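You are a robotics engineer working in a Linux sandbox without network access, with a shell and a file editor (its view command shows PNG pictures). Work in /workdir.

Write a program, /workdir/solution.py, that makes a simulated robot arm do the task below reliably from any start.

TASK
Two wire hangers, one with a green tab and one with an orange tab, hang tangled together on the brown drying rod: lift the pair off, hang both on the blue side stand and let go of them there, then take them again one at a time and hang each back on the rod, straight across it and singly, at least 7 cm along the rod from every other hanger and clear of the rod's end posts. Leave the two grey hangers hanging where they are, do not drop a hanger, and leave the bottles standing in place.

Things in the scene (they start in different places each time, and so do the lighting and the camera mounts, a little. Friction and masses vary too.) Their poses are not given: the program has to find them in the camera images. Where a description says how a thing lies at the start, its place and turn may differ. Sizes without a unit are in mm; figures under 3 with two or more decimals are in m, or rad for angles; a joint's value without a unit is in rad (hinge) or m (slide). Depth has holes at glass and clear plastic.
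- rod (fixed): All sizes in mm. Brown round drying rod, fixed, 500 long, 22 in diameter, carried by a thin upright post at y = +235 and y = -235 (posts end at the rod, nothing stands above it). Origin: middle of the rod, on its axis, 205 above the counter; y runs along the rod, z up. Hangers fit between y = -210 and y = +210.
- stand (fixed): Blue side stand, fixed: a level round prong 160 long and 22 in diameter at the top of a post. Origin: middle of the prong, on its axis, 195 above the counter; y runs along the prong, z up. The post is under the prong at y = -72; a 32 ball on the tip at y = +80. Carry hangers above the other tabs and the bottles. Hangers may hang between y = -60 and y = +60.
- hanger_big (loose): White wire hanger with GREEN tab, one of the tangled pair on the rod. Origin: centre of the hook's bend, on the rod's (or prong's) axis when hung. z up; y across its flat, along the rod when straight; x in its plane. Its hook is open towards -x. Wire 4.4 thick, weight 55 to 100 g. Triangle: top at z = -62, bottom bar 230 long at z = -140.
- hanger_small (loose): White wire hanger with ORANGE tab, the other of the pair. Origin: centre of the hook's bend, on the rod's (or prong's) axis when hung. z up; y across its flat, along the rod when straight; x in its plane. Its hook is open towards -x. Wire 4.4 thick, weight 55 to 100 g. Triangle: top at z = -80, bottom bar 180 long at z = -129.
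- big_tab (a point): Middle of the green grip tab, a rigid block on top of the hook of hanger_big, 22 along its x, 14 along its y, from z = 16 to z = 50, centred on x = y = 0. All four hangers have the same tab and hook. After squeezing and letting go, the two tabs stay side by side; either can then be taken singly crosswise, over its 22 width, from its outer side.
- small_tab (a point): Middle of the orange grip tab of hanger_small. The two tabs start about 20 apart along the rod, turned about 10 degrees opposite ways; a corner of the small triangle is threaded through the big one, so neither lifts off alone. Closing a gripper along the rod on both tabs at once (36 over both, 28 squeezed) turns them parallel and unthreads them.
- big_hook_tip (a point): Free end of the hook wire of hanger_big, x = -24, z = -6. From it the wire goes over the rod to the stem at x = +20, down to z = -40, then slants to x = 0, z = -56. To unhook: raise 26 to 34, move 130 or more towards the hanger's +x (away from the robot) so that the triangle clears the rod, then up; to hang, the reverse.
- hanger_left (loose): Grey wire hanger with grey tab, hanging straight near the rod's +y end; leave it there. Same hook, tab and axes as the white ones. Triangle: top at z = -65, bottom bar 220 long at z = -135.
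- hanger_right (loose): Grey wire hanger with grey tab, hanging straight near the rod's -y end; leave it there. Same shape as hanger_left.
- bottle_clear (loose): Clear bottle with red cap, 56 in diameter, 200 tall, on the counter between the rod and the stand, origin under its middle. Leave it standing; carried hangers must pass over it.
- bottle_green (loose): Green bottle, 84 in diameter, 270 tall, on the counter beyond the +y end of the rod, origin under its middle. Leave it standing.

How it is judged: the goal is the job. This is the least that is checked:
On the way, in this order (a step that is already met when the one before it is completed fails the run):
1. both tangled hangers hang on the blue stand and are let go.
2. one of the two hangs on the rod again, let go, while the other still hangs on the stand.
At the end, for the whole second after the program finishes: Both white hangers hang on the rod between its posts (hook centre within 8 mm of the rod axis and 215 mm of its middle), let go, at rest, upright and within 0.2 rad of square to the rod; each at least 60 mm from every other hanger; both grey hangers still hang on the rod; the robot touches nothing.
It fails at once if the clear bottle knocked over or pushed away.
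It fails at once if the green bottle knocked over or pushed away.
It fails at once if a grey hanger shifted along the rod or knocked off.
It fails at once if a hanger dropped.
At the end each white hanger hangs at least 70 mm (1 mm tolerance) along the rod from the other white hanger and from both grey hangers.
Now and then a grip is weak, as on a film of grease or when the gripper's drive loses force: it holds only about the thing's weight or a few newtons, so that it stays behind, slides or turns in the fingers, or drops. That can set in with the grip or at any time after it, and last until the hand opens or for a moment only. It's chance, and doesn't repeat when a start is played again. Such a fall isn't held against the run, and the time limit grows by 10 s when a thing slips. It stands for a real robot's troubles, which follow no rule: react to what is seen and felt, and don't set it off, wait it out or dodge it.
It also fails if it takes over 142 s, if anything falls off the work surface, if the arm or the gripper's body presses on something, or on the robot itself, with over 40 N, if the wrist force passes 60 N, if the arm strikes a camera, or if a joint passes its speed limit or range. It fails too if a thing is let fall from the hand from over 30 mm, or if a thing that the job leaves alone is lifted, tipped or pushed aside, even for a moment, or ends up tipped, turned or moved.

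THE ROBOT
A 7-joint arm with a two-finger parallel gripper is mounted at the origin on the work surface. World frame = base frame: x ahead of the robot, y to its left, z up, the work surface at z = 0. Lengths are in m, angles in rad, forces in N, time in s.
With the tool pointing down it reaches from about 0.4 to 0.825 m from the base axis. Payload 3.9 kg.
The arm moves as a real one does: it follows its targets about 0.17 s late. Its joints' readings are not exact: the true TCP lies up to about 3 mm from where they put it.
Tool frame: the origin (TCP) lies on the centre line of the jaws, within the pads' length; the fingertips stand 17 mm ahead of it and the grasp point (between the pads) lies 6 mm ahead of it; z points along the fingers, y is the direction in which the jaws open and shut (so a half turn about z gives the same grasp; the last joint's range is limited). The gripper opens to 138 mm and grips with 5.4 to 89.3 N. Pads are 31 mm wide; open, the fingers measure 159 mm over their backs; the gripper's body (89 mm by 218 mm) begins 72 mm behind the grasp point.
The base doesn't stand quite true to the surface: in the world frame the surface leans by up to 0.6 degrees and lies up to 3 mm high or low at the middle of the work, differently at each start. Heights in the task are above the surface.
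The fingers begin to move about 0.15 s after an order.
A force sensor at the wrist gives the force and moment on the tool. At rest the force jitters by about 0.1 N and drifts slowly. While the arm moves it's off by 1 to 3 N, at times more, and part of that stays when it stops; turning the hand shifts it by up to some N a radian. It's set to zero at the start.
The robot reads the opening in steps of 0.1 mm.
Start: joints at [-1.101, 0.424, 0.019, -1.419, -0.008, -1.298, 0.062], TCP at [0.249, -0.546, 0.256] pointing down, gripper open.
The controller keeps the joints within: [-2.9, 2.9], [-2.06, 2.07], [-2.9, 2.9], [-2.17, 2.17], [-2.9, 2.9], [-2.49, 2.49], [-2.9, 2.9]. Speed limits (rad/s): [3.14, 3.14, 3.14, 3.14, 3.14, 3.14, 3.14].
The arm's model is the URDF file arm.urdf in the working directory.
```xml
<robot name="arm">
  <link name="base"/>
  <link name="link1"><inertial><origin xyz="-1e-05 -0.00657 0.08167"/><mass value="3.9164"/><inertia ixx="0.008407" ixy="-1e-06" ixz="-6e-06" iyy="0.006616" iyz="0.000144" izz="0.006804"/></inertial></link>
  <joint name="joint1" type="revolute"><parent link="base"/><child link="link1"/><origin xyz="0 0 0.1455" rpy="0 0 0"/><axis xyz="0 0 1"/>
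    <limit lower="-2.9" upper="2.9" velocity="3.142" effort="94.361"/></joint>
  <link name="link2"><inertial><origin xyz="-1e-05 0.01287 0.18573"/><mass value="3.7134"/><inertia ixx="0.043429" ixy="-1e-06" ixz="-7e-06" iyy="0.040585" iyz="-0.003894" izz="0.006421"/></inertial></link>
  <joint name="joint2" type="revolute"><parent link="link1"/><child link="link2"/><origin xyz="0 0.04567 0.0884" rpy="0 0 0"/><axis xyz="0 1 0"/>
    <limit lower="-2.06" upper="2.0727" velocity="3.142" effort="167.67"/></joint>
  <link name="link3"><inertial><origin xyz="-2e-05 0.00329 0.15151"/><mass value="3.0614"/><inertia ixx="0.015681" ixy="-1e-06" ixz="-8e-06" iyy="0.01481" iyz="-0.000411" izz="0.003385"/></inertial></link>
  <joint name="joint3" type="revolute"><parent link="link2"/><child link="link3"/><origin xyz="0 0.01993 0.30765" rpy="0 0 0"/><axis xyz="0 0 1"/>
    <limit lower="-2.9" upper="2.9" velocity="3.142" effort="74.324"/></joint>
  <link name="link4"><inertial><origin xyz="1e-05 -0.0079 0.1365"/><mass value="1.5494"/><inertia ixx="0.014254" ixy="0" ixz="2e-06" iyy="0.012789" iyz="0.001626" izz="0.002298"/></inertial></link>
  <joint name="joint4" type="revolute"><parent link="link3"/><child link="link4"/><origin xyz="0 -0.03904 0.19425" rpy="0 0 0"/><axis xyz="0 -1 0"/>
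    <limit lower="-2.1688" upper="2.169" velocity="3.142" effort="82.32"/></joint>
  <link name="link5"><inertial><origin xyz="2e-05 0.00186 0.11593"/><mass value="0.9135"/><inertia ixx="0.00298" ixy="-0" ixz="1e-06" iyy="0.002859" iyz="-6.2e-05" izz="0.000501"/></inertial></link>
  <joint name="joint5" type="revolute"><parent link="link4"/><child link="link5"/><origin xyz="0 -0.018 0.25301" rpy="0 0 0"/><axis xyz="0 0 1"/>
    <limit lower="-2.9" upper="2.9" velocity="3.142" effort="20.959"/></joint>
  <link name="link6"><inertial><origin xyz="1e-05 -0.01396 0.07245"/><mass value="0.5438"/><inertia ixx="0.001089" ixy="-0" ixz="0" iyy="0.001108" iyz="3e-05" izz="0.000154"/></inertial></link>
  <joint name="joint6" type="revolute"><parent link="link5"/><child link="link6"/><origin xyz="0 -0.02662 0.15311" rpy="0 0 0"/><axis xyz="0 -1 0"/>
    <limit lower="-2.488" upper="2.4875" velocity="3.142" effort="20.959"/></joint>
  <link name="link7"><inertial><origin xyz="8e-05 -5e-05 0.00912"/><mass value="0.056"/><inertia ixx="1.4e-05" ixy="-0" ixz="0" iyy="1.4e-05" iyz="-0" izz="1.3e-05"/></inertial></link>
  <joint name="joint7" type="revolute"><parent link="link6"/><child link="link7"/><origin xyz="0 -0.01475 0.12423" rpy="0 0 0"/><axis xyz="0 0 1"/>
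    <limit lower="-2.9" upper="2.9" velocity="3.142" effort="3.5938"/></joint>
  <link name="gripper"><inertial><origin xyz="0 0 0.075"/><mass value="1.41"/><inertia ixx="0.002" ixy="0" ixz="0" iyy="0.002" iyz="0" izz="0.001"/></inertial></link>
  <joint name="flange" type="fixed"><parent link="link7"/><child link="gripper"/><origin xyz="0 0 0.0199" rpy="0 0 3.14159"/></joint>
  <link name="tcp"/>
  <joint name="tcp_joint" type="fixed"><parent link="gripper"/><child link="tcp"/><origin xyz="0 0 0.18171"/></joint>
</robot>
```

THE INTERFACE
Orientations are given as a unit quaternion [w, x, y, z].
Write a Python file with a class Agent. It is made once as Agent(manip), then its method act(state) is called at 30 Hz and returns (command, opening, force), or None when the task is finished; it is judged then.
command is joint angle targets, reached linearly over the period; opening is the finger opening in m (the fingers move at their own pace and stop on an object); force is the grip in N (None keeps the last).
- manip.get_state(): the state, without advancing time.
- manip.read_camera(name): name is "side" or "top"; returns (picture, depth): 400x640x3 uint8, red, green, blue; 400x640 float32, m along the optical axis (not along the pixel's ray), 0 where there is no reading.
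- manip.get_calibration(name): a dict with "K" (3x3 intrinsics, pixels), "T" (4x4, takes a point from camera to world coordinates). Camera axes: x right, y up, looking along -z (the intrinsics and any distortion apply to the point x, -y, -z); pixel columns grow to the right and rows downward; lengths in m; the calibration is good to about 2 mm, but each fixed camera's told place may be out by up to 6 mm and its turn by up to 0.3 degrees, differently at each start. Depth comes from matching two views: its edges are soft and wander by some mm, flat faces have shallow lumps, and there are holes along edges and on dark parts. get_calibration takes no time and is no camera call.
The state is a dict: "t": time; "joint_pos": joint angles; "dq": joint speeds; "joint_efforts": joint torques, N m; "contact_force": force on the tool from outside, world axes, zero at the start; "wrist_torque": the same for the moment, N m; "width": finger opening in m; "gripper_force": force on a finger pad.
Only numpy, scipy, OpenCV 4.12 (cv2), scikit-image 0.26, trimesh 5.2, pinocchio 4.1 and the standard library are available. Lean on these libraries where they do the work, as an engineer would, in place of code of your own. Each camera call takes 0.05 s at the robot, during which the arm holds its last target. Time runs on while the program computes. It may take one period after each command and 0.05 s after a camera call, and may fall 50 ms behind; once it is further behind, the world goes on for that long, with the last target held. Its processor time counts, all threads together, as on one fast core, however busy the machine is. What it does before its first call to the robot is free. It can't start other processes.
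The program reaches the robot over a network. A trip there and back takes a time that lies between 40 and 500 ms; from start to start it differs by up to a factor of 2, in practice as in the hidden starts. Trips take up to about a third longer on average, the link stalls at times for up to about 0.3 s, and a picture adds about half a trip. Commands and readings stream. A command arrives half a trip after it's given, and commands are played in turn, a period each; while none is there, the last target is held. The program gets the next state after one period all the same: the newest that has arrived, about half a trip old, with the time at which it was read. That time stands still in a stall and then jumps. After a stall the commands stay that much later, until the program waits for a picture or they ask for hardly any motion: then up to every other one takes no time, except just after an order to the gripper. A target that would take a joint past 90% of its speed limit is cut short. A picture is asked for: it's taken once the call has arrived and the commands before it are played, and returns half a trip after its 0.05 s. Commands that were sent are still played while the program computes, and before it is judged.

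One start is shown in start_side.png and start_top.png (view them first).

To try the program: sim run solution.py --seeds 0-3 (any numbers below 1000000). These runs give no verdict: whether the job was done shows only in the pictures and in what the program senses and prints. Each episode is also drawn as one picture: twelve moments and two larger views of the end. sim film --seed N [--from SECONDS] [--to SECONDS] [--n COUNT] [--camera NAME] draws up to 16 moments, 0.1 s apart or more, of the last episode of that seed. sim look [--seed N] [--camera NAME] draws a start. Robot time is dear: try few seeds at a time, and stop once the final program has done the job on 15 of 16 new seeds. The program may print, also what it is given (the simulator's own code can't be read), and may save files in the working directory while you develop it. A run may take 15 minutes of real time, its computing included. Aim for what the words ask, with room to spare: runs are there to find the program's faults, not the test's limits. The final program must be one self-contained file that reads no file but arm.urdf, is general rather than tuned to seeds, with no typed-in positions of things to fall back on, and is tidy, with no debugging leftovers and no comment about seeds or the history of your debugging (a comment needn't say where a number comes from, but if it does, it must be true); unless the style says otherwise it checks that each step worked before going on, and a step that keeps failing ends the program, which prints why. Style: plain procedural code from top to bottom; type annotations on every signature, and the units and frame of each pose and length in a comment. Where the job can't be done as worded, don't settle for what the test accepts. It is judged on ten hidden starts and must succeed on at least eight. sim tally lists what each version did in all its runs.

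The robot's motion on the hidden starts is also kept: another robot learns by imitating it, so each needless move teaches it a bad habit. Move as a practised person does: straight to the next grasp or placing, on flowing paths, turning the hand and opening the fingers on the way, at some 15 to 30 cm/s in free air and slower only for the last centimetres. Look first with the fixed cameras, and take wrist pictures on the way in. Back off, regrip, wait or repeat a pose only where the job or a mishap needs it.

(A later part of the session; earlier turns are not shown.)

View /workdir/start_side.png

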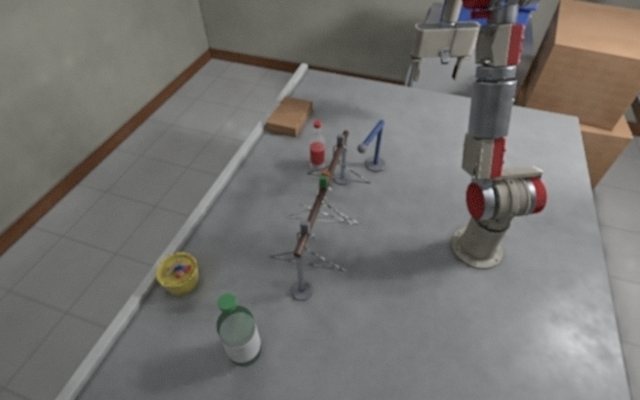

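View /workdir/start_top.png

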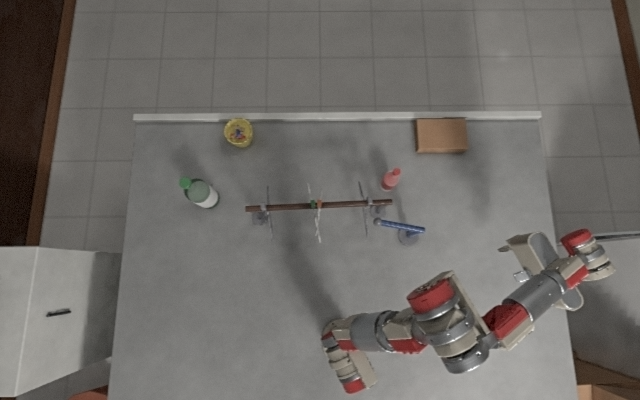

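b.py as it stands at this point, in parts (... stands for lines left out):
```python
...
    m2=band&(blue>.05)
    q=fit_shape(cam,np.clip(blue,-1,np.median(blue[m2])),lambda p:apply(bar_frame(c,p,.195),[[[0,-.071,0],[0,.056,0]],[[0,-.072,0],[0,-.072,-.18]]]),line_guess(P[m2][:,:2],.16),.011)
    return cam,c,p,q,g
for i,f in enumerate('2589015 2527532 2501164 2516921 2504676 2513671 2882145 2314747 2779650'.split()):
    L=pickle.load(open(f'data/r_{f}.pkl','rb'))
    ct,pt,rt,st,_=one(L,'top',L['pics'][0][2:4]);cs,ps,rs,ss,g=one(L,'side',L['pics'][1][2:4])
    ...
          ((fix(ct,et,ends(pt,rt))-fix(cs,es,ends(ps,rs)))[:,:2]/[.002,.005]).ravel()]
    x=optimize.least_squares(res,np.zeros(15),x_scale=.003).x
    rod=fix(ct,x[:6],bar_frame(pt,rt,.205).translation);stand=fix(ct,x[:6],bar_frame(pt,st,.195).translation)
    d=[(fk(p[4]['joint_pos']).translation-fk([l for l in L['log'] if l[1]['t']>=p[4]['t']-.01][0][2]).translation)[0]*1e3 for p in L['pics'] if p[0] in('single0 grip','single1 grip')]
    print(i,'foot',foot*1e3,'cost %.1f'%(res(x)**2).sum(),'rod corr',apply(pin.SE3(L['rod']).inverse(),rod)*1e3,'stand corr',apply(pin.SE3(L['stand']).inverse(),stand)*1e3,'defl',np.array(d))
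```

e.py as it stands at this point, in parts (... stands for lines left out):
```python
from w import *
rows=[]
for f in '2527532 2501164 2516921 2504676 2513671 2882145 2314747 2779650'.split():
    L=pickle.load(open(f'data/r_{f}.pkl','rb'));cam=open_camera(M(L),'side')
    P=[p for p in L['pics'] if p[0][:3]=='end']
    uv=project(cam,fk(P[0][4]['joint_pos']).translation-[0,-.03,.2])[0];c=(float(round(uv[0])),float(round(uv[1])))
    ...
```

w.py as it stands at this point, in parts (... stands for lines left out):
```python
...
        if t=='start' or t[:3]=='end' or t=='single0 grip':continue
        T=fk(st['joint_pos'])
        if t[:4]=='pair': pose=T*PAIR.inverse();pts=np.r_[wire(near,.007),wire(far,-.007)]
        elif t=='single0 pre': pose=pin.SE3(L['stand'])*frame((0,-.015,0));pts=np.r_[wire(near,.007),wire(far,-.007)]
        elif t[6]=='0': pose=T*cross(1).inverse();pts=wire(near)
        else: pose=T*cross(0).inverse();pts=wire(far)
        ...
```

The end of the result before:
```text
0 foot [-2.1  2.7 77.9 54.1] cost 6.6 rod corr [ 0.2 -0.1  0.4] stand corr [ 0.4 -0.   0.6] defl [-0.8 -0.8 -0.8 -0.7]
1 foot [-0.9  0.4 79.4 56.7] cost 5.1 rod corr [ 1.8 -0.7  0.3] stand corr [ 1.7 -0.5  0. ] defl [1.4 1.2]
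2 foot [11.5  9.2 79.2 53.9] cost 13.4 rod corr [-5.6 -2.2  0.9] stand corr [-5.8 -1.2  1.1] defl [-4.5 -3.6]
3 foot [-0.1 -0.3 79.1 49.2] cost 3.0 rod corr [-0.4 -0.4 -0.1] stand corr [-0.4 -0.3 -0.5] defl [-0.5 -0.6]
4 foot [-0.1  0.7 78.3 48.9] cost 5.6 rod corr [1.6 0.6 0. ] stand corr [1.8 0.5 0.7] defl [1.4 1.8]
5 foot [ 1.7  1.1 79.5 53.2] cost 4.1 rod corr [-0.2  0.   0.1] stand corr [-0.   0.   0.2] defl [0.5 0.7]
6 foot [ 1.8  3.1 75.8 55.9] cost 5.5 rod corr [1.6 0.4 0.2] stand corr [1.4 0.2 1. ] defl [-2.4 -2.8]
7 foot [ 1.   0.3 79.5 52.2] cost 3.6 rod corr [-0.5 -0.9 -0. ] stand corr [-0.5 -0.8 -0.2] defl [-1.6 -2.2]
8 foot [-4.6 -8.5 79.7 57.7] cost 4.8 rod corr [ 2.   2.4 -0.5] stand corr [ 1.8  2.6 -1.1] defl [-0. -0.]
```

```bash
cd /workdir; cat > solution.py <<'E'
"""Move two tangled hangers from the rod to the side stand, then hang them back singly.

Units are m, rad, N and s. Poses are pin.SE3. The frames are:
  world   the robot's base: x ahead, y left, z up
  bar     the rod or the stand's prong: origin in its middle, y along it, x away from the robot
  hanger  origin in the hook's bend; for a hung hanger, the bar frame shifted along y
  tool    origin at the TCP, z along the fingers, y along the jaws' travel
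"""
from collections.abc import Callable, Generator
from dataclasses import dataclass
from typing import Any

import cv2
import numpy as np
import pinocchio as pin
from numpy.typing import ArrayLike
from scipy import interpolate, ndimage, optimize, special
from skimage import measure

# ---------------------------------------------------------------- sizes and settings

ROD_HEIGHT, ROD_LENGTH = 0.205, 0.500      # m; axis above the counter, length
PRONG_HEIGHT, PRONG_LENGTH = 0.195, 0.160  # m; the same for the stand's prong
BAR_RADIUS = 0.011                         # m; rod and prong
BOTTLE_RADIUS = 0.028                      # m; the clear bottle
TAB_WIDTH, TAB_THICKNESS = 0.022, 0.014    # m; along hanger x and y
TAB_MIDDLE, TAB_TOP = 0.033, 0.050         # m; hanger z
# m, hanger frame: z of the triangle's top, half its base, z of its base
TRIANGLES = {"green": (-0.062, 0.115, -0.140), "orange": (-0.080, 0.090, -0.129)}
# m, as seen in the side picture: the robot's foot flange (radius, top in world z), its column
FOOT_RADIUS, FOOT_TOP, COLUMN_RADIUS = 0.079, 0.005, 0.053
SHOULDER = np.array([0.0, 0.0, 0.234])     # m, world
WRIST = np.array([0.0, 0.0, -0.326])       # m, tool frame
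REACH = 0.87                               # m; shoulder to wrist with the elbow still bent

RATE = 30                                  # commands a second
FAST, MEDIUM, SLOW = 0.29, 0.15, 0.06      # m/s
TURN_SPEED = 1.4                           # rad/s
OPENING = 0.070                            # m between the pads, round the tabs
GRIP_FORCE = 30.0                          # N
CROWDED = 0.032                            # m along a bar; nearer tabs would share one pad
PAD_SHIFT = 0.0135                         # m, hanger y; a pad this far out covers one tab only
TRIES = 6                                  # moves allowed for one step of the job

# The hanger's way off a bar, as spline control points: x and z of its origin (m, from where it
# hangs, along its own axes) and the share of the outward lean it has there.
SEATED, RAISED, UNHOOKED = (0.0, 0.0, 0.0), (0.0, 0.031, 0.0), (0.035, 0.038, 0.0)
AIMING, CLEAR = (0.070, 0.058, 0.0), (0.152, 0.110, 1.0)

MODEL = pin.buildModelFromUrdf("arm.urdf")
DATA = MODEL.createData()
TCP = MODEL.getFrameId("tcp")

Command = tuple[np.ndarray, float, float]  # joint targets (rad), opening (m), grip (N)
Waypoint = tuple[pin.SE3, float]           # tool pose (world), speed there (m/s)


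class JobFailed(Exception):
    """A step can't be done; the message says why."""


@dataclass
class Camera:
    name: str
    K: np.ndarray      # intrinsics, pixels
    pose: pin.SE3      # camera in the world
    rays: np.ndarray   # per pixel: world step (m) for 1 m of depth


@dataclass
class View:
    camera: Camera
    picture: np.ndarray
    depth: np.ndarray   # m along the optical axis, 0 for none
    points: np.ndarray  # per pixel, m, world
    colour: np.ndarray  # per pixel: shares of red, green and blue, equal on the counter


@dataclass
class Scene:
    top: Camera
    side: Camera
    counter: np.ndarray           # the counter's plane, see counter_level
    bars: dict[str, pin.SE3]      # "rod" and "stand", world
    greys: tuple[float, float]    # m, rod y of the grey hangers, lower first
    bottle: np.ndarray            # m, world; the clear bottle's cap
    backdrop: np.ndarray          # wire_map of the first side picture


@dataclass
class Place:
    bar: str            # "rod" or "stand"
    y: float            # m, bar frame
    felt: bool = False  # y is where the hand left it, which is more exact than a picture


@dataclass
class Robot:
    manip: Any
    state: dict[str, Any]  # the newest reading
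    q: np.ndarray          # rad; the last joint target
    pose: pin.SE3          # the last tool target, world
    opening: float         # m; the last order to the fingers


# ---------------------------------------------------------------- geometry

def frame(x: float = 0.0, y: float = 0.0, z: float = 0.0,
          roll: float = 0.0, pitch: float = 0.0, yaw: float = 0.0) -> pin.SE3:
    """A pose from a shift (m) and a turn (rad) in its parent frame."""
    return pin.SE3(pin.rpy.rpyToMatrix(roll, pitch, yaw), np.array([x, y, z], float))


def apply(pose: pin.SE3, points: ArrayLike) -> np.ndarray:
    """Take points (m) from the pose's own frame to its parent frame."""
    return np.asarray(points) @ pose.rotation.T + pose.translation


def counter_level(counter: np.ndarray, points: np.ndarray) -> np.ndarray:
    """World z (m) of the counter under points (world); counter = x slope, y slope, z at x = 0.5."""
    return counter[0] * (points[..., 0] - 0.5) + counter[1] * points[..., 1] + counter[2]


def bar_pose(counter: np.ndarray, layout: np.ndarray, height: float) -> pin.SE3:
    """World pose of a bar height (m) above the counter; layout = world x, y (m) and yaw (rad)."""
    z = counter_level(counter, layout) + height
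    return frame(*layout[:2], z, roll=counter[1], pitch=-counter[0]) * frame(yaw=layout[2])


def hung_pose(scene: Scene, place: Place) -> pin.SE3:
    """World pose of a hanger hanging straight at a place."""
    return scene.bars[place.bar] * frame(y=place.y)


def wire_points(name: str) -> np.ndarray:
    """Points 6 mm apart on a hanger's stem and triangle (m, hanger frame)."""
    top, half, base = TRIANGLES[name]
    x, z = np.array([(0.020, -0.005), (0.020, -0.040), (0.0, -0.056), (0.0, top),
                     (half, base), (-half, base), (0.0, top)]).T
    along = np.r_[0.0, np.cumsum(np.hypot(np.diff(x), np.diff(z)))]
    steps = np.arange(0.0, along[-1], 0.006)
    return np.c_[np.interp(steps, along, x), np.zeros(len(steps)), np.interp(steps, along, z)]


def flat_grip() -> pin.SE3:
    """Tool in the hanger frame, jaws along the bar, tilted outward for reach."""
    return frame(z=0.036, pitch=-0.25) * frame(z=0.006, roll=np.pi)


def cross_grip(shift: float) -> pin.SE3:
    """Tool in the hanger frame, jaws across the bar, pads shifted along hanger y (m)."""
    return frame(y=shift, z=0.035, yaw=np.pi / 2) * frame(z=0.006, roll=np.pi)


# ---------------------------------------------------------------- pictures

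def make_camera(name: str, K: np.ndarray, pose: pin.SE3) -> Camera:
    """A camera with intrinsics K (pixels) at a pose (world)."""
    v, u = np.mgrid[:400, :640]
    rays = np.dstack([(u - K[0, 2]) / K[0, 0], (K[1, 2] - v) / K[1, 1], -np.ones(u.shape)])
    return Camera(name, K, pose, (rays @ pose.rotation.T).astype(np.float32))


def make_view(camera: Camera, picture: np.ndarray, depth: np.ndarray) -> View:
    """Add world points and colours, balanced on the grey counter, to a picture."""
    points = camera.pose.translation.astype(np.float32) + camera.rays * depth[..., None]
    grey = np.median(picture[::4, ::4][on_counter(points[::4, ::4])], axis=0)
    light = picture / grey.astype(np.float32)
    colour = light / (light[..., :1] + light[..., 1:2] + light[..., 2:] + 0.2)
    return View(camera, picture, depth, points, colour)


def look(manip: Any, camera: Camera) -> View:
    """Take a picture."""
    return make_view(camera, *manip.read_camera(camera.name))


def in_work_area(points: np.ndarray) -> np.ndarray:
    """Which points (m, world) are in front of the robot and within its reach."""
    return (points[..., 0] > 0.25) & (points[..., 0] < 0.85) & (np.abs(points[..., 1]) < 0.7)


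def on_counter(points: np.ndarray) -> np.ndarray:
    """Which points (m, world) are about as low as the counter."""
    return in_work_area(points) & (np.abs(points[..., 2]) < 0.03)


def tint(colour: np.ndarray, channel: int) -> np.ndarray:
    """How far a channel (0 red, 1 green, 2 blue) stands out over the other two."""
    return colour[..., channel] - (colour[..., channel - 1] + colour[..., channel - 2]) / 2


def project(camera: Camera, points: np.ndarray) -> tuple[np.ndarray, np.ndarray]:
    """Pixels of points (m, world), and the scale at each (pixels per m)."""
    local = apply(camera.pose.inverse(), points)
    scale = camera.K[0, 0] / -local[..., 2]
    return camera.K[:2, 2] + local[..., :2] * [1, -1] * scale[..., None], scale


def at_height(origin: np.ndarray, rays: np.ndarray, z: float) -> np.ndarray:
    """Where rays from an origin reach the height z (m, all in one frame)."""
    return origin + rays * (z - origin[2]) / rays[..., 2:]


def near_rods(camera: Camera, rods: np.ndarray, margin: int) -> np.ndarray:
    """Mask of the pixels within a margin (pixels) of some polylines (m, world)."""
    mask = np.zeros(camera.rays.shape[:2], np.uint8)
    lines = np.round(project(camera, rods)[0]).astype(np.int32)
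    return cv2.polylines(mask, list(lines), False, 1, 2 * margin) > 0


def draw_rods(camera: Camera, rods: np.ndarray, radius: float, pixels: np.ndarray) -> np.ndarray:
    """Blurred silhouette, at some pixels, of round rods given by their ends (m, world)."""
    ends, scale = project(camera, rods)
    offset, axis = pixels[:, None] - ends[:, 0], ends[:, 1] - ends[:, 0]
    along = np.clip((offset * axis).sum(-1) / (axis * axis).sum(-1), 0.0, 1.0)
    away = np.linalg.norm(offset - along[..., None] * axis, axis=-1)
    half_width = radius * (scale[:, 0] + along * (scale[:, 1] - scale[:, 0]))
    return special.ndtr((half_width - away) / 0.8).max(axis=1)


def fit_silhouette(draw: Callable[[np.ndarray], np.ndarray], seen: np.ndarray,
                   guess: np.ndarray) -> np.ndarray:
    """The parameters whose drawn silhouette best explains the seen values, at any contrast."""
    def misfit(parameters: np.ndarray) -> np.ndarray:
        basis = np.c_[draw(parameters), np.ones(len(seen))]
        return basis @ np.linalg.lstsq(basis, seen, rcond=None)[0] - seen

    return optimize.least_squares(misfit, guess, x_scale=0.003, xtol=1e-4, max_nfev=15).x


def wire_map(view: View) -> np.ndarray:
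    """Per pixel, 0 to 1: is it on a thin line that is brighter or nearer than its surroundings?"""
    white = cv2.GaussianBlur(view.picture[..., 2].astype(np.float32), (0, 0), 0.6)
    bright = cv2.morphologyEx(white, cv2.MORPH_TOPHAT, np.ones((5, 5), np.uint8))
    near = cv2.morphologyEx(view.depth, cv2.MORPH_BLACKHAT, np.ones((7, 7), np.uint8)) > 0.025
    return (np.clip((bright - 2) / 12, 0, 1)
            + cv2.GaussianBlur(near.astype(np.float32), (0, 0), 1.0)) / 2


def match_wires(camera: Camera, wires: np.ndarray, pose: pin.SE3, points: np.ndarray,
                turns: list[pin.SE3], shifts: np.ndarray) -> tuple[pin.SE3, float]:
    """The turn and shift (m) of points, all in the frame pose (world), best lying on a wire_map.

    Returns it as a pose in that frame, with the mean of the map under the points.
    """
    turned = np.array([apply(turn, points) for turn in turns])
    pixels, _ = project(camera, apply(pose, turned[:, None] + shifts[:, None]))
    pixels = pixels.reshape(-1, len(points), 2).astype(np.float32)
    scores = cv2.remap(wires, pixels, None, cv2.INTER_LINEAR).mean(axis=1)
    turn, shift = divmod(int(scores.argmax()), len(shifts))
    return frame(*shifts[shift]) * turns[turn], float(scores.max())


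# ---------------------------------------------------------------- finding things

def find_counter(view: View) -> np.ndarray:
    """The counter's plane (see counter_level) as one camera sees it."""
    points = view.points[::4, ::4][on_counter(view.points[::4, ::4])]
    basis = np.c_[points[:, 0] - 0.5, points[:, 1], np.ones(len(points))]
    flat = np.ones(len(points), bool)
    for _ in range(3):
        counter = np.linalg.lstsq(basis[flat], points[flat, 2], rcond=None)[0]
        error = points[:, 2] - basis @ counter
        flat = np.abs(error) < 2.5 * error[flat].std()
    return counter


def between_heights(view: View, counter: np.ndarray, low: float, high: float) -> np.ndarray:
    """Mask of the work area's pixels from low to high (m) above the counter."""
    height = view.points[..., 2] - counter_level(counter, view.points)
    return in_work_area(view.points) & (height > low) & (height < high)


def find_bar(view: View, counter: np.ndarray, bar: str) -> np.ndarray:
    """Layout (see bar_pose) of the rod or the stand: roughly by depth, then finely by colour."""
    # rods: the centre lines of the coloured parts (m, bar frame)
    if bar == "rod":
        hue, height, length = tint(view.colour, 0), ROD_HEIGHT, ROD_LENGTH
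        rods = np.array([[(0, -0.241, 0), (0, 0.241, 0)]])
    else:
        hue, height, length = tint(view.colour, 2), PRONG_HEIGHT, PRONG_LENGTH
        rods = np.array([[(0, -0.071, 0), (0, 0.056, 0)], [(0, -0.072, 0), (0, -0.072, -0.18)]])
    mask = between_heights(view, counter, height - 0.02, height + 0.02) & (hue > 0.03) & (hue < 0.22)
    if mask.sum() < 30:
        raise JobFailed(f"the {view.camera.name} camera doesn't show the {bar}")

    xy = view.points[mask][:, :2].astype(float)
    line, inliers = measure.ransac(xy, measure.LineModelND, 2, 0.012, max_trials=40, rng=0)
    axis = line.direction * np.sign(line.direction[1])
    along = np.sort((xy[inliers] - line.origin) @ axis)
    stops = np.searchsorted(along, along + length)
    first = np.argmax(stops - np.arange(len(along)))
    middle = line.origin + axis * (along[first] + along[stops[first] - 1]) / 2
    guess = np.r_[middle, np.arctan2(-axis[0], axis[1])]

    tabs = ndimage.binary_dilation(between_heights(view, counter, 0.228, 0.27), iterations=2)
    v, u = np.nonzero(near_rods(view.camera, apply(bar_pose(counter, guess, height), rods), 8) & ~tabs)

    def draw(layout: np.ndarray) -> np.ndarray:
        world_rods = apply(bar_pose(counter, layout, height), rods)
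        return draw_rods(view.camera, world_rods, BAR_RADIUS, np.c_[u, v])

    return fit_silhouette(draw, np.minimum(hue[v, u], np.median(hue[mask])), guess)


def find_foot(view: View) -> np.ndarray:
    """Where the middle of the robot's beige foot seems to be (m, world), to check a camera by."""
    eye = view.camera.pose.translation
    xy = at_height(eye, view.camera.rays, FOOT_TOP)[..., :2]
    behind = xy @ -eye[:2] / np.linalg.norm(eye[:2])
    v, u = np.nonzero((np.hypot(xy[..., 0], xy[..., 1]) < 0.115) & (behind < 0.06))
    beige = -tint(view.colour[v, u], 2)

    def draw(centre: np.ndarray) -> np.ndarray:
        flange = special.ndtr((FOOT_RADIUS - np.linalg.norm(xy[v, u] - centre, axis=1)) / 0.004)
        column = np.array([[(*centre, 0.02), (*centre, 0.3)]])
        return np.maximum(flange, draw_rods(view.camera, column, COLUMN_RADIUS, np.c_[u, v]))

    centre = fit_silhouette(draw, np.minimum(beige, np.percentile(beige, 65)), np.zeros(2))
    return np.r_[centre, FOOT_TOP]


def adjust_cameras(views: list[View]) -> tuple[list[pin.SE3], np.ndarray]:
    """Corrections (world) to the told top and side camera poses, and the counter's plane.

    They make the views agree on the counter and the rod, and put the robot's foot at the origin.
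    """
    eyes = [view.camera.pose.translation for view in views]
    corners = np.array([(x, y, 0.0) for x in (0.3, 0.7) for y in (-0.4, 0.4)])  # m, world
    grounds, rod_ends = [], []                                                  # m, world
    for view in views:
        counter = find_counter(view)
        grounds.append(np.c_[corners[:, :2], counter_level(counter, corners)])
        rod = bar_pose(counter, find_bar(view, counter, "rod"), ROD_HEIGHT)
        rod_ends.append(apply(rod, [(0, -0.2, 0), (0, 0.2, 0)]))
    foot = find_foot(views[1])
    # unknowns: each camera's shift (m) and turn (rad), then the counter's plane
    spread = np.r_[np.tile(np.repeat([0.0035, 0.002], 3), 2), 0.006, 0.006, 0.0018]

    def corrections(unknowns: np.ndarray) -> list[pin.SE3]:
        return [frame(*(eye + error[:3]), *error[3:]) * frame(*-eye)
                for eye, error in zip(eyes, unknowns[:12].reshape(2, 6))]

    def misfit(unknowns: np.ndarray) -> np.ndarray:
        top, side = corrections(unknowns)
        ground = np.r_[apply(top, grounds[0]), apply(side, grounds[1])]
        rod_gap = apply(top, rod_ends[0]) - apply(side, rod_ends[1])
        eye = apply(side, eyes[1])
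        foot_gap = at_height(eye, apply(side, foot) - eye, FOOT_TOP)
        return np.r_[unknowns / spread,
                     (ground[:, 2] - counter_level(unknowns[12:], ground)) / 0.002,
                     (rod_gap[:, :2] / [0.002, 0.005]).ravel(),
                     foot_gap[:2] / [0.001, 0.002]]

    unknowns = optimize.least_squares(misfit, np.zeros(15), x_scale=spread).x
    return corrections(unknowns), unknowns[12:]


def tab_zone(view: View, bar: pin.SE3, length: float) -> tuple[np.ndarray, np.ndarray]:
    """The pixels (rows, columns) as high as a tab over a bar (world pose; length in m)."""
    v, u = np.nonzero(near_rods(view.camera, apply(bar, [[(0, -length / 2, TAB_MIDDLE),
                                                          (0, length / 2, TAB_MIDDLE)]]), 9))
    x, _, z = apply(bar.inverse(), view.points[v, u]).T
    inside = (np.abs(x) < 0.025) & (z > 0.020) & (z < TAB_TOP + 0.015)
    return v[inside], u[inside]


def tab_pixels(colour: np.ndarray, name: str) -> np.ndarray:
    """Which colours are those of the green or the orange tab."""
    if name == "green":
        return (tint(colour, 1) > 0.03) & (colour[..., 1] > colour[..., 0])
    return (tint(colour, 0) > 0.06) & (colour[..., 1] - colour[..., 2] > 0.015)


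def find_hung(view: View, scene: Scene) -> dict[str, Place]:
    """The places of the white hangers whose tabs are seen on the rod or the stand."""
    places = {}
    for bar, length in (("stand", PRONG_LENGTH), ("rod", ROD_LENGTH)):
        v, u = tab_zone(view, scene.bars[bar], length)
        y = apply(scene.bars[bar].inverse(), view.points[v, u])[:, 1]
        for name in TRIANGLES:
            tab = tab_pixels(view.colour[v, u], name)
            if tab.sum() >= 6:
                places[name] = Place(bar, float(np.median(y[tab])))
    return places


def find_greys(views: list[View], rod: pin.SE3) -> tuple[float, float]:
    """Rod y (m) of the two grey tabs, lower first; rod is its world pose."""
    y = []
    for view in views:
        v, u = tab_zone(view, rod, ROD_LENGTH)
        grey = np.ptp(view.colour[v, u], axis=1) < 0.05
        y.extend(apply(rod.inverse(), view.points[v, u][grey])[:, 1])
    low, high = [a for a in y if a < -0.11], [a for a in y if a > 0.11]
    if min(len(low), len(high)) < 6:
        raise JobFailed("a grey hanger isn't seen near each end of the rod")
    return float(np.median(low)), float(np.median(high))


def find_bottle(view: View, counter: np.ndarray) -> np.ndarray:
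    """The clear bottle's red cap (m, world)."""
    red = (tint(view.colour, 0) > 0.12) & (view.colour[..., 1] - view.colour[..., 2] < 0.025)
    labels, count = ndimage.label(red & between_heights(view, counter, 0.17, 0.215))
    if count == 0:
        raise JobFailed("the clear bottle isn't seen")
    return np.median(view.points[labels == np.bincount(labels[labels > 0]).argmax()], axis=0)


def find_scene(manip: Any) -> tuple[Scene, dict[str, Place]]:
    """Look with both cameras, and locate the fixed things and the two white hangers."""
    told = []
    for name in ("top", "side"):
        calibration = manip.get_calibration(name)
        pose = pin.SE3(np.array(calibration["T"], float))
        told.append(look(manip, make_camera(name, np.array(calibration["K"]), pose)))
    corrections, counter = adjust_cameras(told)
    top, side = [make_view(make_camera(view.camera.name, view.camera.K, fix * view.camera.pose),
                           view.picture, view.depth) for view, fix in zip(told, corrections)]
    bars = {"rod": bar_pose(counter, find_bar(top, counter, "rod"), ROD_HEIGHT),
            "stand": bar_pose(counter, find_bar(top, counter, "stand"), PRONG_HEIGHT)}
    scene = Scene(top.camera, side.camera, counter, bars, find_greys([top, side], bars["rod"]),
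                  find_bottle(top, counter), wire_map(side))
    places = find_hung(side, scene) | find_hung(top, scene)
    if len(places) < 2:
        raise JobFailed("the green and the orange tab aren't both seen")
    return scene, places


def find_slip(view: View, scene: Scene, pose: pin.SE3, loads: list[np.ndarray]) -> pin.SE3:
    """How a held hanger has moved in the fingers: its pose in the frame it should have (world).

    loads are the wire points (m, hanger frame) of what the hand may be holding. Moves too small
    to tell from the picture's errors are left out: the hook has room for them.
    """
    wires = np.maximum(wire_map(view) - scene.backdrop, 0)
    pivot = frame(z=TAB_MIDDLE)
    turns = [pivot * frame(pitch=a) * pivot.inverse() for a in np.linspace(-0.3, 0.3, 17)]
    shifts = np.mgrid[-0.009:0.010:0.003, 0:1, -0.034:0.011:0.002].reshape(3, -1).T
    matches = [match_wires(view.camera, wires, pose, load, turns, shifts) for load in loads]
    moved, score = matches[int(np.argmax([score for _, score in matches]))]
    pitch = pin.rpy.matrixToRpy(moved.rotation)[1]
    slide = apply(moved, pivot.translation)[2] - TAB_MIDDLE  # m, hanger z
    if score < 0.25:
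        return frame()
    return (frame(z=slide if slide < -0.009 else 0.0) * pivot
            * frame(pitch=pitch if abs(pitch) > 0.1 else 0.0) * pivot.inverse())


def find_twist(view: View, scene: Scene, name: str, place: Place) -> float:
    """How far a hung hanger is turned (rad) from square to its bar."""
    turns = [frame(yaw=a) for a in np.linspace(-0.4, 0.4, 17)]
    shifts = np.mgrid[-0.004:0.005:0.004, -0.015:0.016:0.003, 0:1].reshape(3, -1).T
    moved, _ = match_wires(view.camera, wire_map(view), hung_pose(scene, place),
                           wire_points(name), turns, shifts)
    return float(pin.rpy.matrixToRpy(moved.rotation)[2])


def has_moved(before: View, after: View, scene: Scene, places: dict[str, Place]) -> bool:
    """Whether the wires of the hung hangers differ between two pictures of one camera."""
    mask = np.zeros(after.depth.shape, bool)
    for name, place in places.items():
        mask |= near_rods(after.camera, apply(hung_pose(scene, place), [wire_points(name)]), 4)
    change = (after.picture.astype(np.float32) - before.picture).mean(axis=2)
    fine = cv2.GaussianBlur(change, (0, 0), 0.7) - cv2.GaussianBlur(change, (0, 0), 4.0)
    noise = 1.48 * np.median(np.abs(fine[mask]))
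    return bool((np.abs(fine[mask]) > 5 * noise).sum() > 5)


# ---------------------------------------------------------------- moving

def tool_pose(q: np.ndarray) -> pin.SE3:
    """World pose of the tool for joint angles (rad)."""
    pin.framesForwardKinematics(MODEL, DATA, np.asarray(q, float))
    return DATA.oMf[TCP].copy()


def solve_joints(goal: pin.SE3, q: np.ndarray) -> np.ndarray:
    """Joint angles (rad) near q for a tool pose (world), with the elbow drawn upright."""
    for _ in range(3):
        error = pin.log6(tool_pose(q).actInv(goal)).vector
        jacobian = pin.computeFrameJacobian(MODEL, DATA, q, TCP)
        inverse = jacobian.T @ np.linalg.inv(jacobian @ jacobian.T + 1e-5 * np.eye(6))
        upright = -0.02 * q[2] * np.eye(7)[2]
        q = q + inverse @ (error - jacobian @ upright) + upright
    return q


def plan_path(start: pin.SE3, waypoints: list[Waypoint]) -> list[pin.SE3]:
    """Tool poses (world), one a period, from rest to rest along a spline that rounds the corners."""
    controls = np.array([np.r_[pose.translation, pin.log3(pose.rotation @ start.rotation.T), speed]
                         for pose, speed in [(start, waypoints[0][1]), *waypoints]])
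    degree = min(2, len(waypoints))
    knots = np.pad(np.linspace(0, 1, len(controls) - degree + 1), degree, mode="edge")
    curve = interpolate.BSpline(knots, controls, degree)(np.linspace(0, 1, 300))
    steps = np.diff(curve, axis=0)
    times = np.r_[0, np.cumsum(np.maximum(np.linalg.norm(steps[:, :3], axis=1) / curve[1:, 6],
                                          np.linalg.norm(steps[:, 3:6], axis=1) / TURN_SPEED))]
    ticks = np.arange(-5, times[-1] * RATE + 6) / RATE
    timed = np.column_stack([np.interp(ticks, times, column) for column in curve.T[:6]])
    smooth = ndimage.convolve1d(timed, np.hanning(13) / np.hanning(13).sum(), axis=0, mode="nearest")
    return [pin.SE3(pin.exp3(row[3:]) @ start.rotation, row[:3]) for row in smooth]


def wait(robot: Robot, seconds: float) -> Generator[Command, None, None]:
    """Hold the last target."""
    for _ in range(max(1, round(seconds * RATE))):
        yield robot.q, robot.opening, GRIP_FORCE


def step_to(robot: Robot, pose: pin.SE3) -> Generator[Command, None, None]:
    """Command a nearby tool pose (world) for one period."""
    q = solve_joints(pose, robot.q)
    if (np.abs(q - robot.q).max() > 2.6 / RATE or np.any(q < MODEL.lowerPositionLimit + 0.02)
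            or np.any(q > MODEL.upperPositionLimit - 0.02)):
        raise JobFailed(f"the arm can't follow its path at {pose.translation.round(3)}")
    robot.q, robot.pose = q, pose
    yield robot.q, robot.opening, GRIP_FORCE


def hand_is_empty(robot: Robot) -> bool:
    """Whether the fingers have closed on nothing."""
    return robot.state["width"] < TAB_THICKNESS / 2


def move(robot: Robot, waypoints: list[Waypoint], loaded: bool = False) -> Generator[Command, None, bool]:
    """Follow waypoints. If loaded, brake on the path and return False once the load is lost."""
    path = plan_path(robot.pose, waypoints)
    for tick, pose in enumerate(path):
        yield from step_to(robot, pose)
        if loaded and hand_is_empty(robot):
            for later in np.minimum(tick + np.cumsum(np.linspace(0.9, 0.1, 9)), len(path) - 1.001):
                yield from step_to(robot, pin.SE3.Interpolate(path[int(later)], path[int(later) + 1],
                                                              later % 1))
            return False
    return True


def raised(pose: pin.SE3, lift: float) -> pin.SE3:
    """A pose (world) moved straight up by lift (m)."""
    return frame(z=lift) * pose


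def reach(robot: Robot, scene: Scene, goal: pin.SE3) -> Generator[Command, None, None]:
    """Bring the open hand down on a grip pose (world), passing over the tabs and the bottle."""
    robot.opening = OPENING
    here = robot.pose
    if np.linalg.norm(goal.translation - here.translation) < 0.04:
        yield from move(robot, [(raised(goal, 0.014), MEDIUM), (raised(goal, 0.010), SLOW), (goal, SLOW)])
        return
    cruise = scene.bars["rod"].translation[2] + TAB_TOP + 0.085  # m, world z of the tool
    waypoints = []
    if any(abs(apply(bar.inverse(), here.translation)[0]) < 0.1 for bar in scene.bars.values()):
        climb = max(cruise - here.translation[2], 0.0)
        waypoints = [(raised(here, 0.4 * climb), MEDIUM), (raised(here, climb), FAST)]
    yield from move(robot, waypoints + [(raised(goal, cruise - goal.translation[2]), FAST),
                                        (raised(goal, 0.04), MEDIUM), (goal, SLOW)])


def settle(robot: Robot) -> Generator[Command, None, None]:
    """Wait, for a second at most, until the tool is within 2.5 mm of its target."""
    for _ in range(RATE):
        if np.linalg.norm(tool_pose(robot.state["joint_pos"]).translation - robot.pose.translation) < 0.0025:
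            return
        yield from wait(robot, 0)


def close_on(robot: Robot, width: float) -> Generator[Command, None, bool]:
    """Close the fingers; True once they firmly hold something of this width (m)."""
    robot.opening = 0.0
    for _ in range(round(1.6 * RATE)):
        yield from wait(robot, 0)
        if abs(robot.state["width"] - width) < 0.003 and robot.state["gripper_force"] > GRIP_FORCE / 2:
            return True
    print(f"bad grip: {robot.state['width'] * 1000:.1f} mm, {robot.state['gripper_force']:.0f} N")
    return False


def let_go(robot: Robot) -> Generator[Command, None, None]:
    """Open the fingers, and stay until they are off the tab."""
    robot.opening = OPENING
    yield from wait(robot, 0.25)


# ---------------------------------------------------------------- carrying hangers

def off_bar(hung: pin.SE3, point: tuple[float, float, float], lean: float = 0.0) -> pin.SE3:
    """World pose of a hanger at a point of its way off the bar; lean (rad) swings it outward."""
    return hung * frame(pitch=-lean * point[2]) * frame(x=point[0], z=point[1])


def overhead(scene: Scene, hung: pin.SE3, lean: float) -> pin.SE3:
    """World pose of a hanger that has left the bar and risen 30 mm clear of the rod's tabs."""
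    _, half, base = TRIANGLES["green"]
    z = scene.bars["rod"].translation[2] + TAB_TOP + 0.03 - base * np.cos(lean) + half * np.sin(lean)
    clear = off_bar(hung, CLEAR, lean)
    return raised(clear, z - clear.translation[2])


def choose_lean(scene: Scene, ends: list[pin.SE3], grip: pin.SE3) -> float:
    """The least lean (rad) that brings a carry between hung poses (world) within reach."""
    for lean in np.arange(0.0, 0.7, 0.03):
        wrists = [apply(overhead(scene, hung, lean) * grip, WRIST) for hung in ends]
        if np.linalg.norm(wrists - SHOULDER, axis=1).max() < REACH:
            return float(lean)
    raise JobFailed("the way between the rod and the stand is out of reach")


def hang(robot: Robot, scene: Scene, grip: pin.SE3, target: Place,
         loads: list[np.ndarray]) -> Generator[Command, None, bool]:
    """From the aiming point: check the load (see find_slip), hook it on the bar and let go."""
    view = look(robot.manip, scene.side)
    held = tool_pose(robot.manip.get_state()["joint_pos"]) * grip.inverse()  # hanger, world
    slip = find_slip(view, scene, held, loads)
    hung, grip = hung_pose(scene, target), slip.inverse() * grip
    waypoints = [(off_bar(hung, UNHOOKED) * grip, MEDIUM), (off_bar(hung, RAISED) * grip, SLOW * 1.2),
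                 (off_bar(hung, SEATED) * grip, SLOW * 0.7)]
    if not slip.isIdentity(1e-6):
        print("the hanger has moved in the fingers; aiming anew")
        waypoints.insert(0, (off_bar(hung, AIMING) * grip, SLOW))
    if not (yield from move(robot, waypoints, loaded=True)):
        return False
    yield from wait(robot, 0.1)
    yield from let_go(robot)
    return True


def carry(robot: Robot, scene: Scene, grip: pin.SE3, source: Place, target: Place,
          sidestep: float = 0.0) -> Generator[Command, None, bool]:
    """Unhook the load, stepping sidestep (m) along the bar, and bring it to the target's aiming point."""
    start, end = hung_pose(scene, source) * frame(y=sidestep), hung_pose(scene, target)
    way = [(off_bar(start, RAISED) * frame(y=-0.6 * sidestep), SLOW * 1.3), (off_bar(start, UNHOOKED), MEDIUM)]
    if source.bar != target.bar or abs(source.y - target.y) > 0.04:
        lean = choose_lean(scene, [start, end], grip)
        way += [(off_bar(start, CLEAR, lean), FAST), (overhead(scene, start, lean), FAST),
                (overhead(scene, end, lean), FAST), (off_bar(end, CLEAR, lean), FAST * 0.8)]
    way.append((off_bar(end, AIMING), MEDIUM))
    return (yield from move(robot, [(pose * grip, speed) for pose, speed in way], loaded=True))


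def survey(robot: Robot, scene: Scene, home: pin.SE3) -> Generator[Command, None, dict[str, Place]]:
    """After a mishap: withdraw the hand, to home (world) if it is in the way, and find both hangers."""
    print("looking for the hangers again")
    yield from let_go(robot)
    climb = max(scene.bars["rod"].translation[2] + 0.15 - robot.pose.translation[2], 0.0)  # m
    yield from move(robot, [(raised(robot.pose, climb), MEDIUM)])
    places = find_hung(look(robot.manip, scene.side), scene)
    if len(places) < 2:
        yield from move(robot, [(raised(home, 0.1), FAST)])
        places = find_hung(look(robot.manip, scene.top), scene)
    for name in TRIANGLES:
        if name not in places:
            raise JobFailed(f"the {name} hanger is on neither the rod nor the stand")
    return places


# ---------------------------------------------------------------- choosing places

def stand_slot(scene: Scene, taken: list[float]) -> float:
    """Stand y (m) where a hanger goes on and off well clear of the bottle, the rod and taken ones."""
    stand = scene.bars["stand"].inverse()
    rod_end = apply(scene.bars["rod"], [(0.0, -ROD_LENGTH / 2, 0.0), (-0.11, scene.greys[0], 0.0),
                                        (0.11, scene.greys[0], 0.0)])
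    # m, stand frame: x, y and radius of each obstacle
    obstacles = [(*apply(stand, scene.bottle)[:2], BOTTLE_RADIUS),
                 *[(x, y, BAR_RADIUS) for x, y, _ in apply(stand, rod_end)],
                 *[(0.0, y, 0.0) for y in taken]]
    slots = np.arange(-0.04, 0.041, 0.005)
    half = TRIANGLES["green"][1]
    room = np.min([np.hypot(x - np.clip(x, -half, CLEAR[0] + half), y - slots - 0.005) - radius
                   for x, y, radius in obstacles], axis=0)
    return float(slots[np.argmax(np.minimum(room, 0.07) - 0.1 * np.abs(slots))])


def rod_slot(scene: Scene, taken: list[float]) -> float:
    """Rod y (m) for a hanger: the grey ones' gap in thirds, the far slot first, away from taken ones."""
    slots = np.linspace(scene.greys[1], scene.greys[0], 4)[1:3]
    return float(slots[np.argmax(np.abs(slots - taken[0])) if taken else 0])


def hanging_on(places: dict[str, Place], bar: str, besides: str = "") -> list[str]:
    """The names of the white hangers on a bar, from +y to -y."""
    found = sorted((-place.y, name) for name, place in places.items() if place.bar == bar)
    return [name for _, name in found if name != besides]


def side_by_side(places: dict[str, Place], bar: str) -> bool:
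    """Whether both white hangers are on this bar, too close to grip one squarely."""
    return len(hanging_on(places, bar)) == 2 and abs(places["green"].y - places["orange"].y) < CROWDED


def faulty(view: View, scene: Scene, places: dict[str, Place]) -> list[str]:
    """The white hangers on the rod that are askew or too near another hanger."""
    names = []
    for name in hanging_on(places, "rod"):
        others = [places[other].y for other in hanging_on(places, "rod", besides=name)]
        y = places[name].y
        gap = min(y - scene.greys[0], scene.greys[1] - y, *[abs(y - other) for other in others])  # m
        if gap < 0.078 or abs(find_twist(view, scene, name, places[name])) > 0.16:
            names.append(name)
    return names


# ---------------------------------------------------------------- the job

def move_pair(robot: Robot, scene: Scene, places: dict[str, Place], bar: str) -> Generator[Command, None, bool]:
    """Squeeze both tabs together, and leave the pair on the stand; updates places if it works."""
    names = hanging_on(places, bar)
    source = Place(bar, (places["green"].y + places["orange"].y) / 2)
    target = source if bar == "stand" else Place("stand", stand_slot(scene, []))
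    yield from reach(robot, scene, hung_pose(scene, source) * flat_grip())
    yield from wait(robot, 0.1)
    if not (yield from close_on(robot, 2 * TAB_THICKNESS)):
        return False
    offsets = dict(zip(names, (TAB_THICKNESS / 2, -TAB_THICKNESS / 2)))  # m, hanger y
    if target is source:
        yield from let_go(robot)
    else:
        if not (yield from carry(robot, scene, flat_grip(), source, target)):
            return False
        loads = [np.vstack([wire_points(name) + (0, offsets[name], 0) for name in names])]
        if robot.state["width"] < 1.5 * TAB_THICKNESS:
            print("one of the pair was lost; hanging up the other")
            yield from hang(robot, scene, flat_grip(), target, [wire_points(name) for name in names])
            return False
        if not (yield from hang(robot, scene, flat_grip(), target, loads)):
            return False
        if robot.state["width"] < 1.5 * TAB_THICKNESS:
            return False
    places.update({name: Place("stand", target.y + offsets[name], felt=True) for name in names})
    return True


def move_single(robot: Robot, scene: Scene, places: dict[str, Place], name: str,
                bar: str) -> Generator[Command, None, bool]:
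    """Take one hanger crosswise and hang it on a bar; updates places if it works."""
    source = places[name]
    taken = [places[other].y for other in hanging_on(places, bar, besides=name)]
    target = Place(bar, (rod_slot if bar == "rod" else stand_slot)(scene, taken), felt=True)
    neighbours = [places[other].y for other in hanging_on(places, source.bar, besides=name)]
    neighbours += scene.greys if source.bar == "rod" else []
    outward = sum(np.sign(source.y - y) for y in neighbours if abs(source.y - y) < CROWDED)
    grip = cross_grip(outward * PAD_SHIFT)
    yield from reach(robot, scene, hung_pose(scene, source) * grip)

    # The last hanger let go must be seen hanging. A grip beside another tab has to be exact, so
    # there the picture is taken while the arm settles; otherwise while the fingers close.
    if not outward:
        yield from wait(robot, 0.15)
        robot.opening = 0.0
        yield from wait(robot, 0)
    seen = find_hung(look(robot.manip, scene.side), scene)
    for other in [name] if outward else hanging_on(places, bar, besides=name):
        if places[other].felt and (other not in seen or abs(seen[other].y - places[other].y) > 0.02):
            print(f"the {other} hanger isn't seen where it was left")
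            return False
    if outward:
        yield from settle(robot)
    if not (yield from close_on(robot, TAB_WIDTH)):
        return False

    # Closing across the bar pulls the hand towards where the bar really is.
    across = scene.bars[source.bar].rotation[:, 0]
    pull = across @ (tool_pose(robot.state["joint_pos"]).translation - robot.pose.translation)  # m
    scene.bars = {key: frame(*(pull * across)) * pose for key, pose in scene.bars.items()}

    if not (yield from carry(robot, scene, grip, source, target, sidestep=outward * 0.012)):
        return False
    if not (yield from hang(robot, scene, grip, target, [wire_points(name)])):
        return False
    places[name] = target
    return True


def watch_until_still(robot: Robot, scene: Scene, places: dict[str, Place]) -> Generator[Command, None, View]:
    """Wait, for 12 s at most, until the hangers have stopped swinging; returns the last view."""
    deadline = robot.state["t"] + 12.0
    view = look(robot.manip, scene.side)
    while robot.state["t"] < deadline:
        yield from wait(robot, np.random.default_rng(int(robot.state["t"] * 100)).uniform(0, 0.2))
        before, view = view, look(robot.manip, scene.side)
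        if not has_moved(before, view, scene, places):
            break
    return view


def do_job(robot: Robot) -> Generator[Command, None, None]:
    """The whole job, step by step. Raises JobFailed if a step keeps failing."""
    home = robot.pose
    scene, places = find_scene(robot.manip)

    # 1. Both onto the stand: as a pair, or singly if a mishap has parted them.
    for _ in range(TRIES):
        waiting = hanging_on(places, "rod")
        if not waiting:
            break
        if side_by_side(places, "rod"):
            worked = yield from move_pair(robot, scene, places, "rod")
        else:
            worked = yield from move_single(robot, scene, places, waiting[-1], "stand")
        if not worked:
            places = yield from survey(robot, scene, home)
    if hanging_on(places, "rod"):
        raise JobFailed("the hangers couldn't both be hung on the stand")

    # 2. Back onto the rod, one at a time, until a last look finds nothing to put right.
    for _ in range(TRIES + 3):
        waiting = hanging_on(places, "stand")
        if side_by_side(places, "stand") and not places[waiting[0]].felt:
            worked = yield from move_pair(robot, scene, places, "stand")
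        elif waiting:
            worked = yield from move_single(robot, scene, places, waiting[0], "rod")
        else:
            yield from move(robot, [(raised(robot.pose, 0.08), MEDIUM * 1.4)])
            view = yield from watch_until_still(robot, scene, places)
            places = find_hung(view, scene)
            worked = len(hanging_on(places, "rod")) == 2
            if worked:
                to_mend = faulty(view, scene, places)
                if not to_mend:
                    print("done: both white hangers hang singly on the rod")
                    return
                print(f"the {to_mend[0]} hanger hangs badly; hanging it again")
                worked = yield from move_single(robot, scene, places, to_mend[0], "rod")
        if not worked:
            places = yield from survey(robot, scene, home)
    raise JobFailed("the hangers couldn't both be hung well on the rod")


class Agent:
    """Hands the job's commands to the robot, one a period."""

    def __init__(self, manip: Any) -> None:
        state = manip.get_state()
        q = np.array(state["joint_pos"], float)
        self.robot = Robot(manip, state, q, tool_pose(q), OPENING)
        self.commands = do_job(self.robot)

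    def act(self, state: dict[str, Any]) -> Command | None:
        self.robot.state = state
        try:
            return next(self.commands, None)
        except JobFailed as reason:
            print(f"giving up: {reason}")
            return None
E
cat > off.py <<'E'
import pickle,time,numpy as np
from solution import *
import solution as S
np.set_printoptions(precision=1,suppress=True,linewidth=200)
class M:
    def __init__(s,L): s.L=L
    def get_calibration(s,n): return s.L[n+'_cal']
    def read_camera(s,n): return s.L['pics'][0 if n=='top' else 1][2:4]
mw=S.match_wires
def spy(*a):
    r=mw(*a);print('     match',(apply(r[0],[0,0,.033])-[0,0,.033])*1e3,np.degrees(pin.rpy.matrixToRpy(r[0].rotation)),round(r[1],2),end='');return r
S.match_wires=spy
for i,f in enumerate('2589015 2527532 2501164 2516921 2504676 2513671 2882145 2314747 2779650'.split()):
    L=pickle.load(open(f'data/r_{f}.pkl','rb'));t=time.process_time()
    sc,pl=find_scene(M(L))
    print(i,'%.2f s'%(time.process_time()-t),{k:round(p.y*1e3) for k,p in pl.items()},np.array(sc.greys)*1e3,'corr',apply(pin.SE3(L['stand']).inverse(),sc.bars['stand'].translation)*1e3,'bottle',apply(sc.bars['stand'].inverse(),sc.bottle)*1e3,apply(sc.bars['rod'].inverse(),sc.bottle)*1e3,'slot',round(stand_slot(sc,[])*1e3))
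    if i==0: continue
    near,far=hanging_on(pl,'rod');prev=None
    for t,c,im,dep,st in L['pics'][2:]:
        t0=time.process_time();v=make_view(sc.side,im,dep);T=tool_pose(st['joint_pos'])
        if 'prehang' in t:
            g,ld=(flat_grip(),np.r_[wire_points(near)+(0,.007,0),wire_points(far)-(0,.007,0)]) if t[0]=='p' else (cross_grip(.0135),wire_points(near)) if t[6]=='0' else (cross_grip(0),wire_points(far))
            find_slip(v,sc,T*g.inverse(),[ld]);print(t,'%.3f'%(time.process_time()-t0))
        elif t in('single0 pre','single1 grip','end3'):
            p=find_hung(v,sc);print('    ',t,{k:(q.bar,round(q.y*1e3)) for k,q in p.items()},np.linspace(*sc.greys,4)[1:3]*1e3)
            if t=='end3': print(faulty(v,sc,p))
        if t[:3]=='end':
            if prev: print('     moved',has_moved(prev,v,sc,find_hung(v,sc)))
            prev=v
E
OMP_NUM_THREADS=1 python off.py
```

```text
0 0.82 s {'green': 49, 'orange': 32} [-173.2  181.8] corr [0.5 0.1 0.3] bottle [-30.5 192.8   0.9] [ 114.4 -275.3   -9.1] slot 0
1 0.45 s {'green': 6, 'orange': -16} [-158.1  193.1] corr [ 1.6 -0.5  0.4] bottle [-123.   -48.8   -1. ] [ -83.5 -376.6  -11. ] slot 20
     match [ 9.  0. -4.] [ 0. -0.  0.] 0.72pair prehang 0.180
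     single0 pre {'green': ('stand', -2)} [-41.1  76. ]
     match [6. 0. 0.] [ 0. -0.  0.] 0.8single0 prehang 0.065
     single1 grip {'orange': ('stand', -15), 'green': ('rod', 85)} [-41.1  76. ]
     match [6. 0. 2.] [ 0. -0.  0.] 0.79single1 prehang 0.055
     moved False
     moved False
     end3 {'green': ('rod', 87), 'orange': ('rod', -34)} [-41.1  76. ]
     match [ 0. -6.  0.] [ 0. -0.  0.] 0.75     match [ 0. -3.  0.] [ 0. -0.  0.] 0.72[]
     moved False
2 0.51 s {'green': 36, 'orange': 13} [-146.   154.7] corr [-5.8 -1.4  1.1] bottle [131.9 155.3  -1.8] [ 115.1 -280.4  -11.8] slot 0
     match [0. 0. 0.] [ 0. -0.  0.] 0.68pair prehang 0.185
     single0 pre {'green': ('stand', -2)} [-45.7  54.5]
     match [3. 0. 2.] [0.  4.3 0. ] 0.62single0 prehang 0.061
     single1 grip {'orange': ('stand', -23), 'green': ('rod', 60)} [-45.7  54.5]
     match [0. 0. 2.] [0.  4.3 0. ] 0.58single1 prehang 0.054
     moved True
     moved True
     end3 {'green': ('rod', 60), 'orange': ('rod', -44)} [-45.7  54.5]
     match [-4. -6.  0.] [ 0. -0.  0.] 0.57     match [ 0. -3.  0.] [ 0. -0.  0.] 0.62[]
     moved True
3 0.68 s {'green': -19, 'orange': 1} [-162.2  183.8] corr [-0.5 -0.2 -0. ] bottle [-93.4  99.9  -0.8] [-170.3 -217.3  -10.8] slot -40
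     match [3. 0. 4.] [ 0. -0.  0.] 0.48pair prehang 0.157
     single0 pre {'orange': ('stand', -7)} [-46.9  68.4]
     match [ 9.  0. -4.] [0.  2.1 0. ] 0.44single0 prehang 0.064
     single1 grip {'green': ('stand', -15), 'orange': ('rod', 71)} [-46.9  68.4]
     match [ 9.  0. -2.] [0.  2.1 0. ] 0.46single1 prehang 0.064
     moved True
     moved False
     end3 {'green': ('rod', -42), 'orange': ('rod', 71)} [-46.9  68.4]
     match [-4. -3.  0.] [ 0.  -0.   2.9] 0.57     match [-4. -6.  0.] [ 0.  -0.   2.9] 0.38[]
     moved False
4 0.67 s {'green': -2, 'orange': -21} [-168.8  159.5] corr [1.8 0.4 0.6] bottle [ 65.5 181.   -1.5] [ 142.9 -256.2  -11.5] slot 0
     match [ 9.  0. -2.] [ 0. -0.  0.] 0.55pair prehang 0.169
     single0 pre {'green': ('stand', -1)} [-59.3  50.1]
     match [ 0.  0. -4.] [-0.  -2.1  0. ] 0.47single0 prehang 0.063
     single1 grip {'orange': ('stand', -13), 'green': ('rod', 50)} [-59.3  50.1]
     match [ 3.  0. -2.] [-0.  -2.1  0. ] 0.38single1 prehang 0.056
     moved False
     moved False
     end3 {'green': ('rod', 50), 'orange': ('rod', -60)} [-59.3  50.1]
     match [0. 0. 0.] [ 0. -0.  0.] 0.57     match [4. 0. 0.] [ 0.  -0.   2.9] 0.46[]
     moved False
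5 0.38 s {'green': -24, 'orange': -5} [-151.6  147.8] corr [-0.2 -0.1  0.3] bottle [-90.3 129.    3.8] [-114.5 -276.8   -6.2] slot 0
     match [3. 0. 0.] [ 0. -0.  0.] 0.67pair prehang 0.141
     single0 pre {'orange': ('stand', -7)} [-51.8  48. ]
     match [0. 0. 0.] [-0.  -2.1  0. ] 0.65single0 prehang 0.053
     single1 grip {'green': ('stand', -15), 'orange': ('rod', 51)} [-51.8  48. ]
     match [3. 0. 2.] [ 0. -0.  0.] 0.76single1 prehang 0.063
     moved True
     moved False
     end3 {'green': ('rod', -51), 'orange': ('rod', 51)} [-51.8  48. ]
     match [ 0. -3.  0.] [ 0.  -0.   2.9] 0.66     match [-4.  0.  0.] [ 0.  -0.   2.9] 0.67[]
     moved False
6 0.47 s {'green': 2, 'orange': 22} [-167.5  171.1] corr [2.  0.4 0.2] bottle [ 10.9 113.2   1.2] [ -31.5 -380.4   -8.8] slot 0
     match [-3.  0. 10.] [0.  2.1 0. ] 0.4pair prehang 0.139
     single0 pre {'orange': ('stand', -11)} [-54.6  58.3]
     match [0. 0. 2.] [ 0. -0.  0.] 0.49single0 prehang 0.054
     single1 grip {'green': ('stand', -22), 'orange': ('rod', 65)} [-54.6  58.3]
     match [ 3.  0. 10.] [ 0. -0.  0.] 0.5single1 prehang 0.061
     moved True
     moved True
     end3 {'green': ('rod', -55), 'orange': ('rod', 64)} [-54.6  58.3]
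     match [-4. -9.  0.] [ 0. -0.  0.] 0.58     match [ 0. -6.  0.] [ 0. -0.  0.] 0.52[]
     moved True
7 0.37 s {'green': 24, 'orange': 43} [-165.4  173.5] corr [-0.7 -0.7  0.2] bottle [118.9 264.2  -0.3] [ 166.3 -381.   -10.3] slot 0
     match [3. 0. 2.] [ 0. -0.  0.] 0.4pair prehang 0.157
     single0 pre {'orange': ('stand', 0)} [-52.4  60.5]
     match [ 3.  0. -6.] [ 0. -0.  0.] 0.59single0 prehang 0.054
     single1 grip {'green': ('stand', -13), 'orange': ('rod', 66)} [-52.4  60.5]
     match [ 0.  0. -2.] [0.  2.1 0. ] 0.49single1 prehang 0.063
     moved True
     moved False
     end3 {'green': ('rod', -49), 'orange': ('rod', 65)} [-52.4  60.5]
     match [-4. -3.  0.] [ 0. -0.  0.] 0.66     match [-4. -3.  0.] [ 0. -0.  0.] 0.54[]
     moved False
8 0.62 s {'green': 1, 'orange': -16} [-182.   174.2] corr [ 1.7  2.4 -0.9] bottle [70.7 56.9  0.9] [ -78.1 -280.3   -9.1] slot -40
     match [-3.  0.  6.] [ 0. -0.  0.] 0.43pair prehang 0.163
     single0 pre {'green': ('stand', -7)} [-63.2  55.5]
     match [3. 0. 2.] [ 0. -0.  0.] 0.5single0 prehang 0.063
     single1 grip {'orange': ('stand', -17), 'green': ('rod', 52)} [-63.2  55.5]
     match [6. 0. 6.] [ 0. -0.  0.] 0.5single1 prehang 0.052
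     moved True
     moved False
     end3 {'green': ('rod', 51), 'orange': ('rod', -66)} [-63.2  55.5]
     match [-4. -3.  0.] [ 0. -0.  0.] 0.46     match [-4.  0.  0.] [ 0.  -0.   2.9] 0.47[]
     moved False
```

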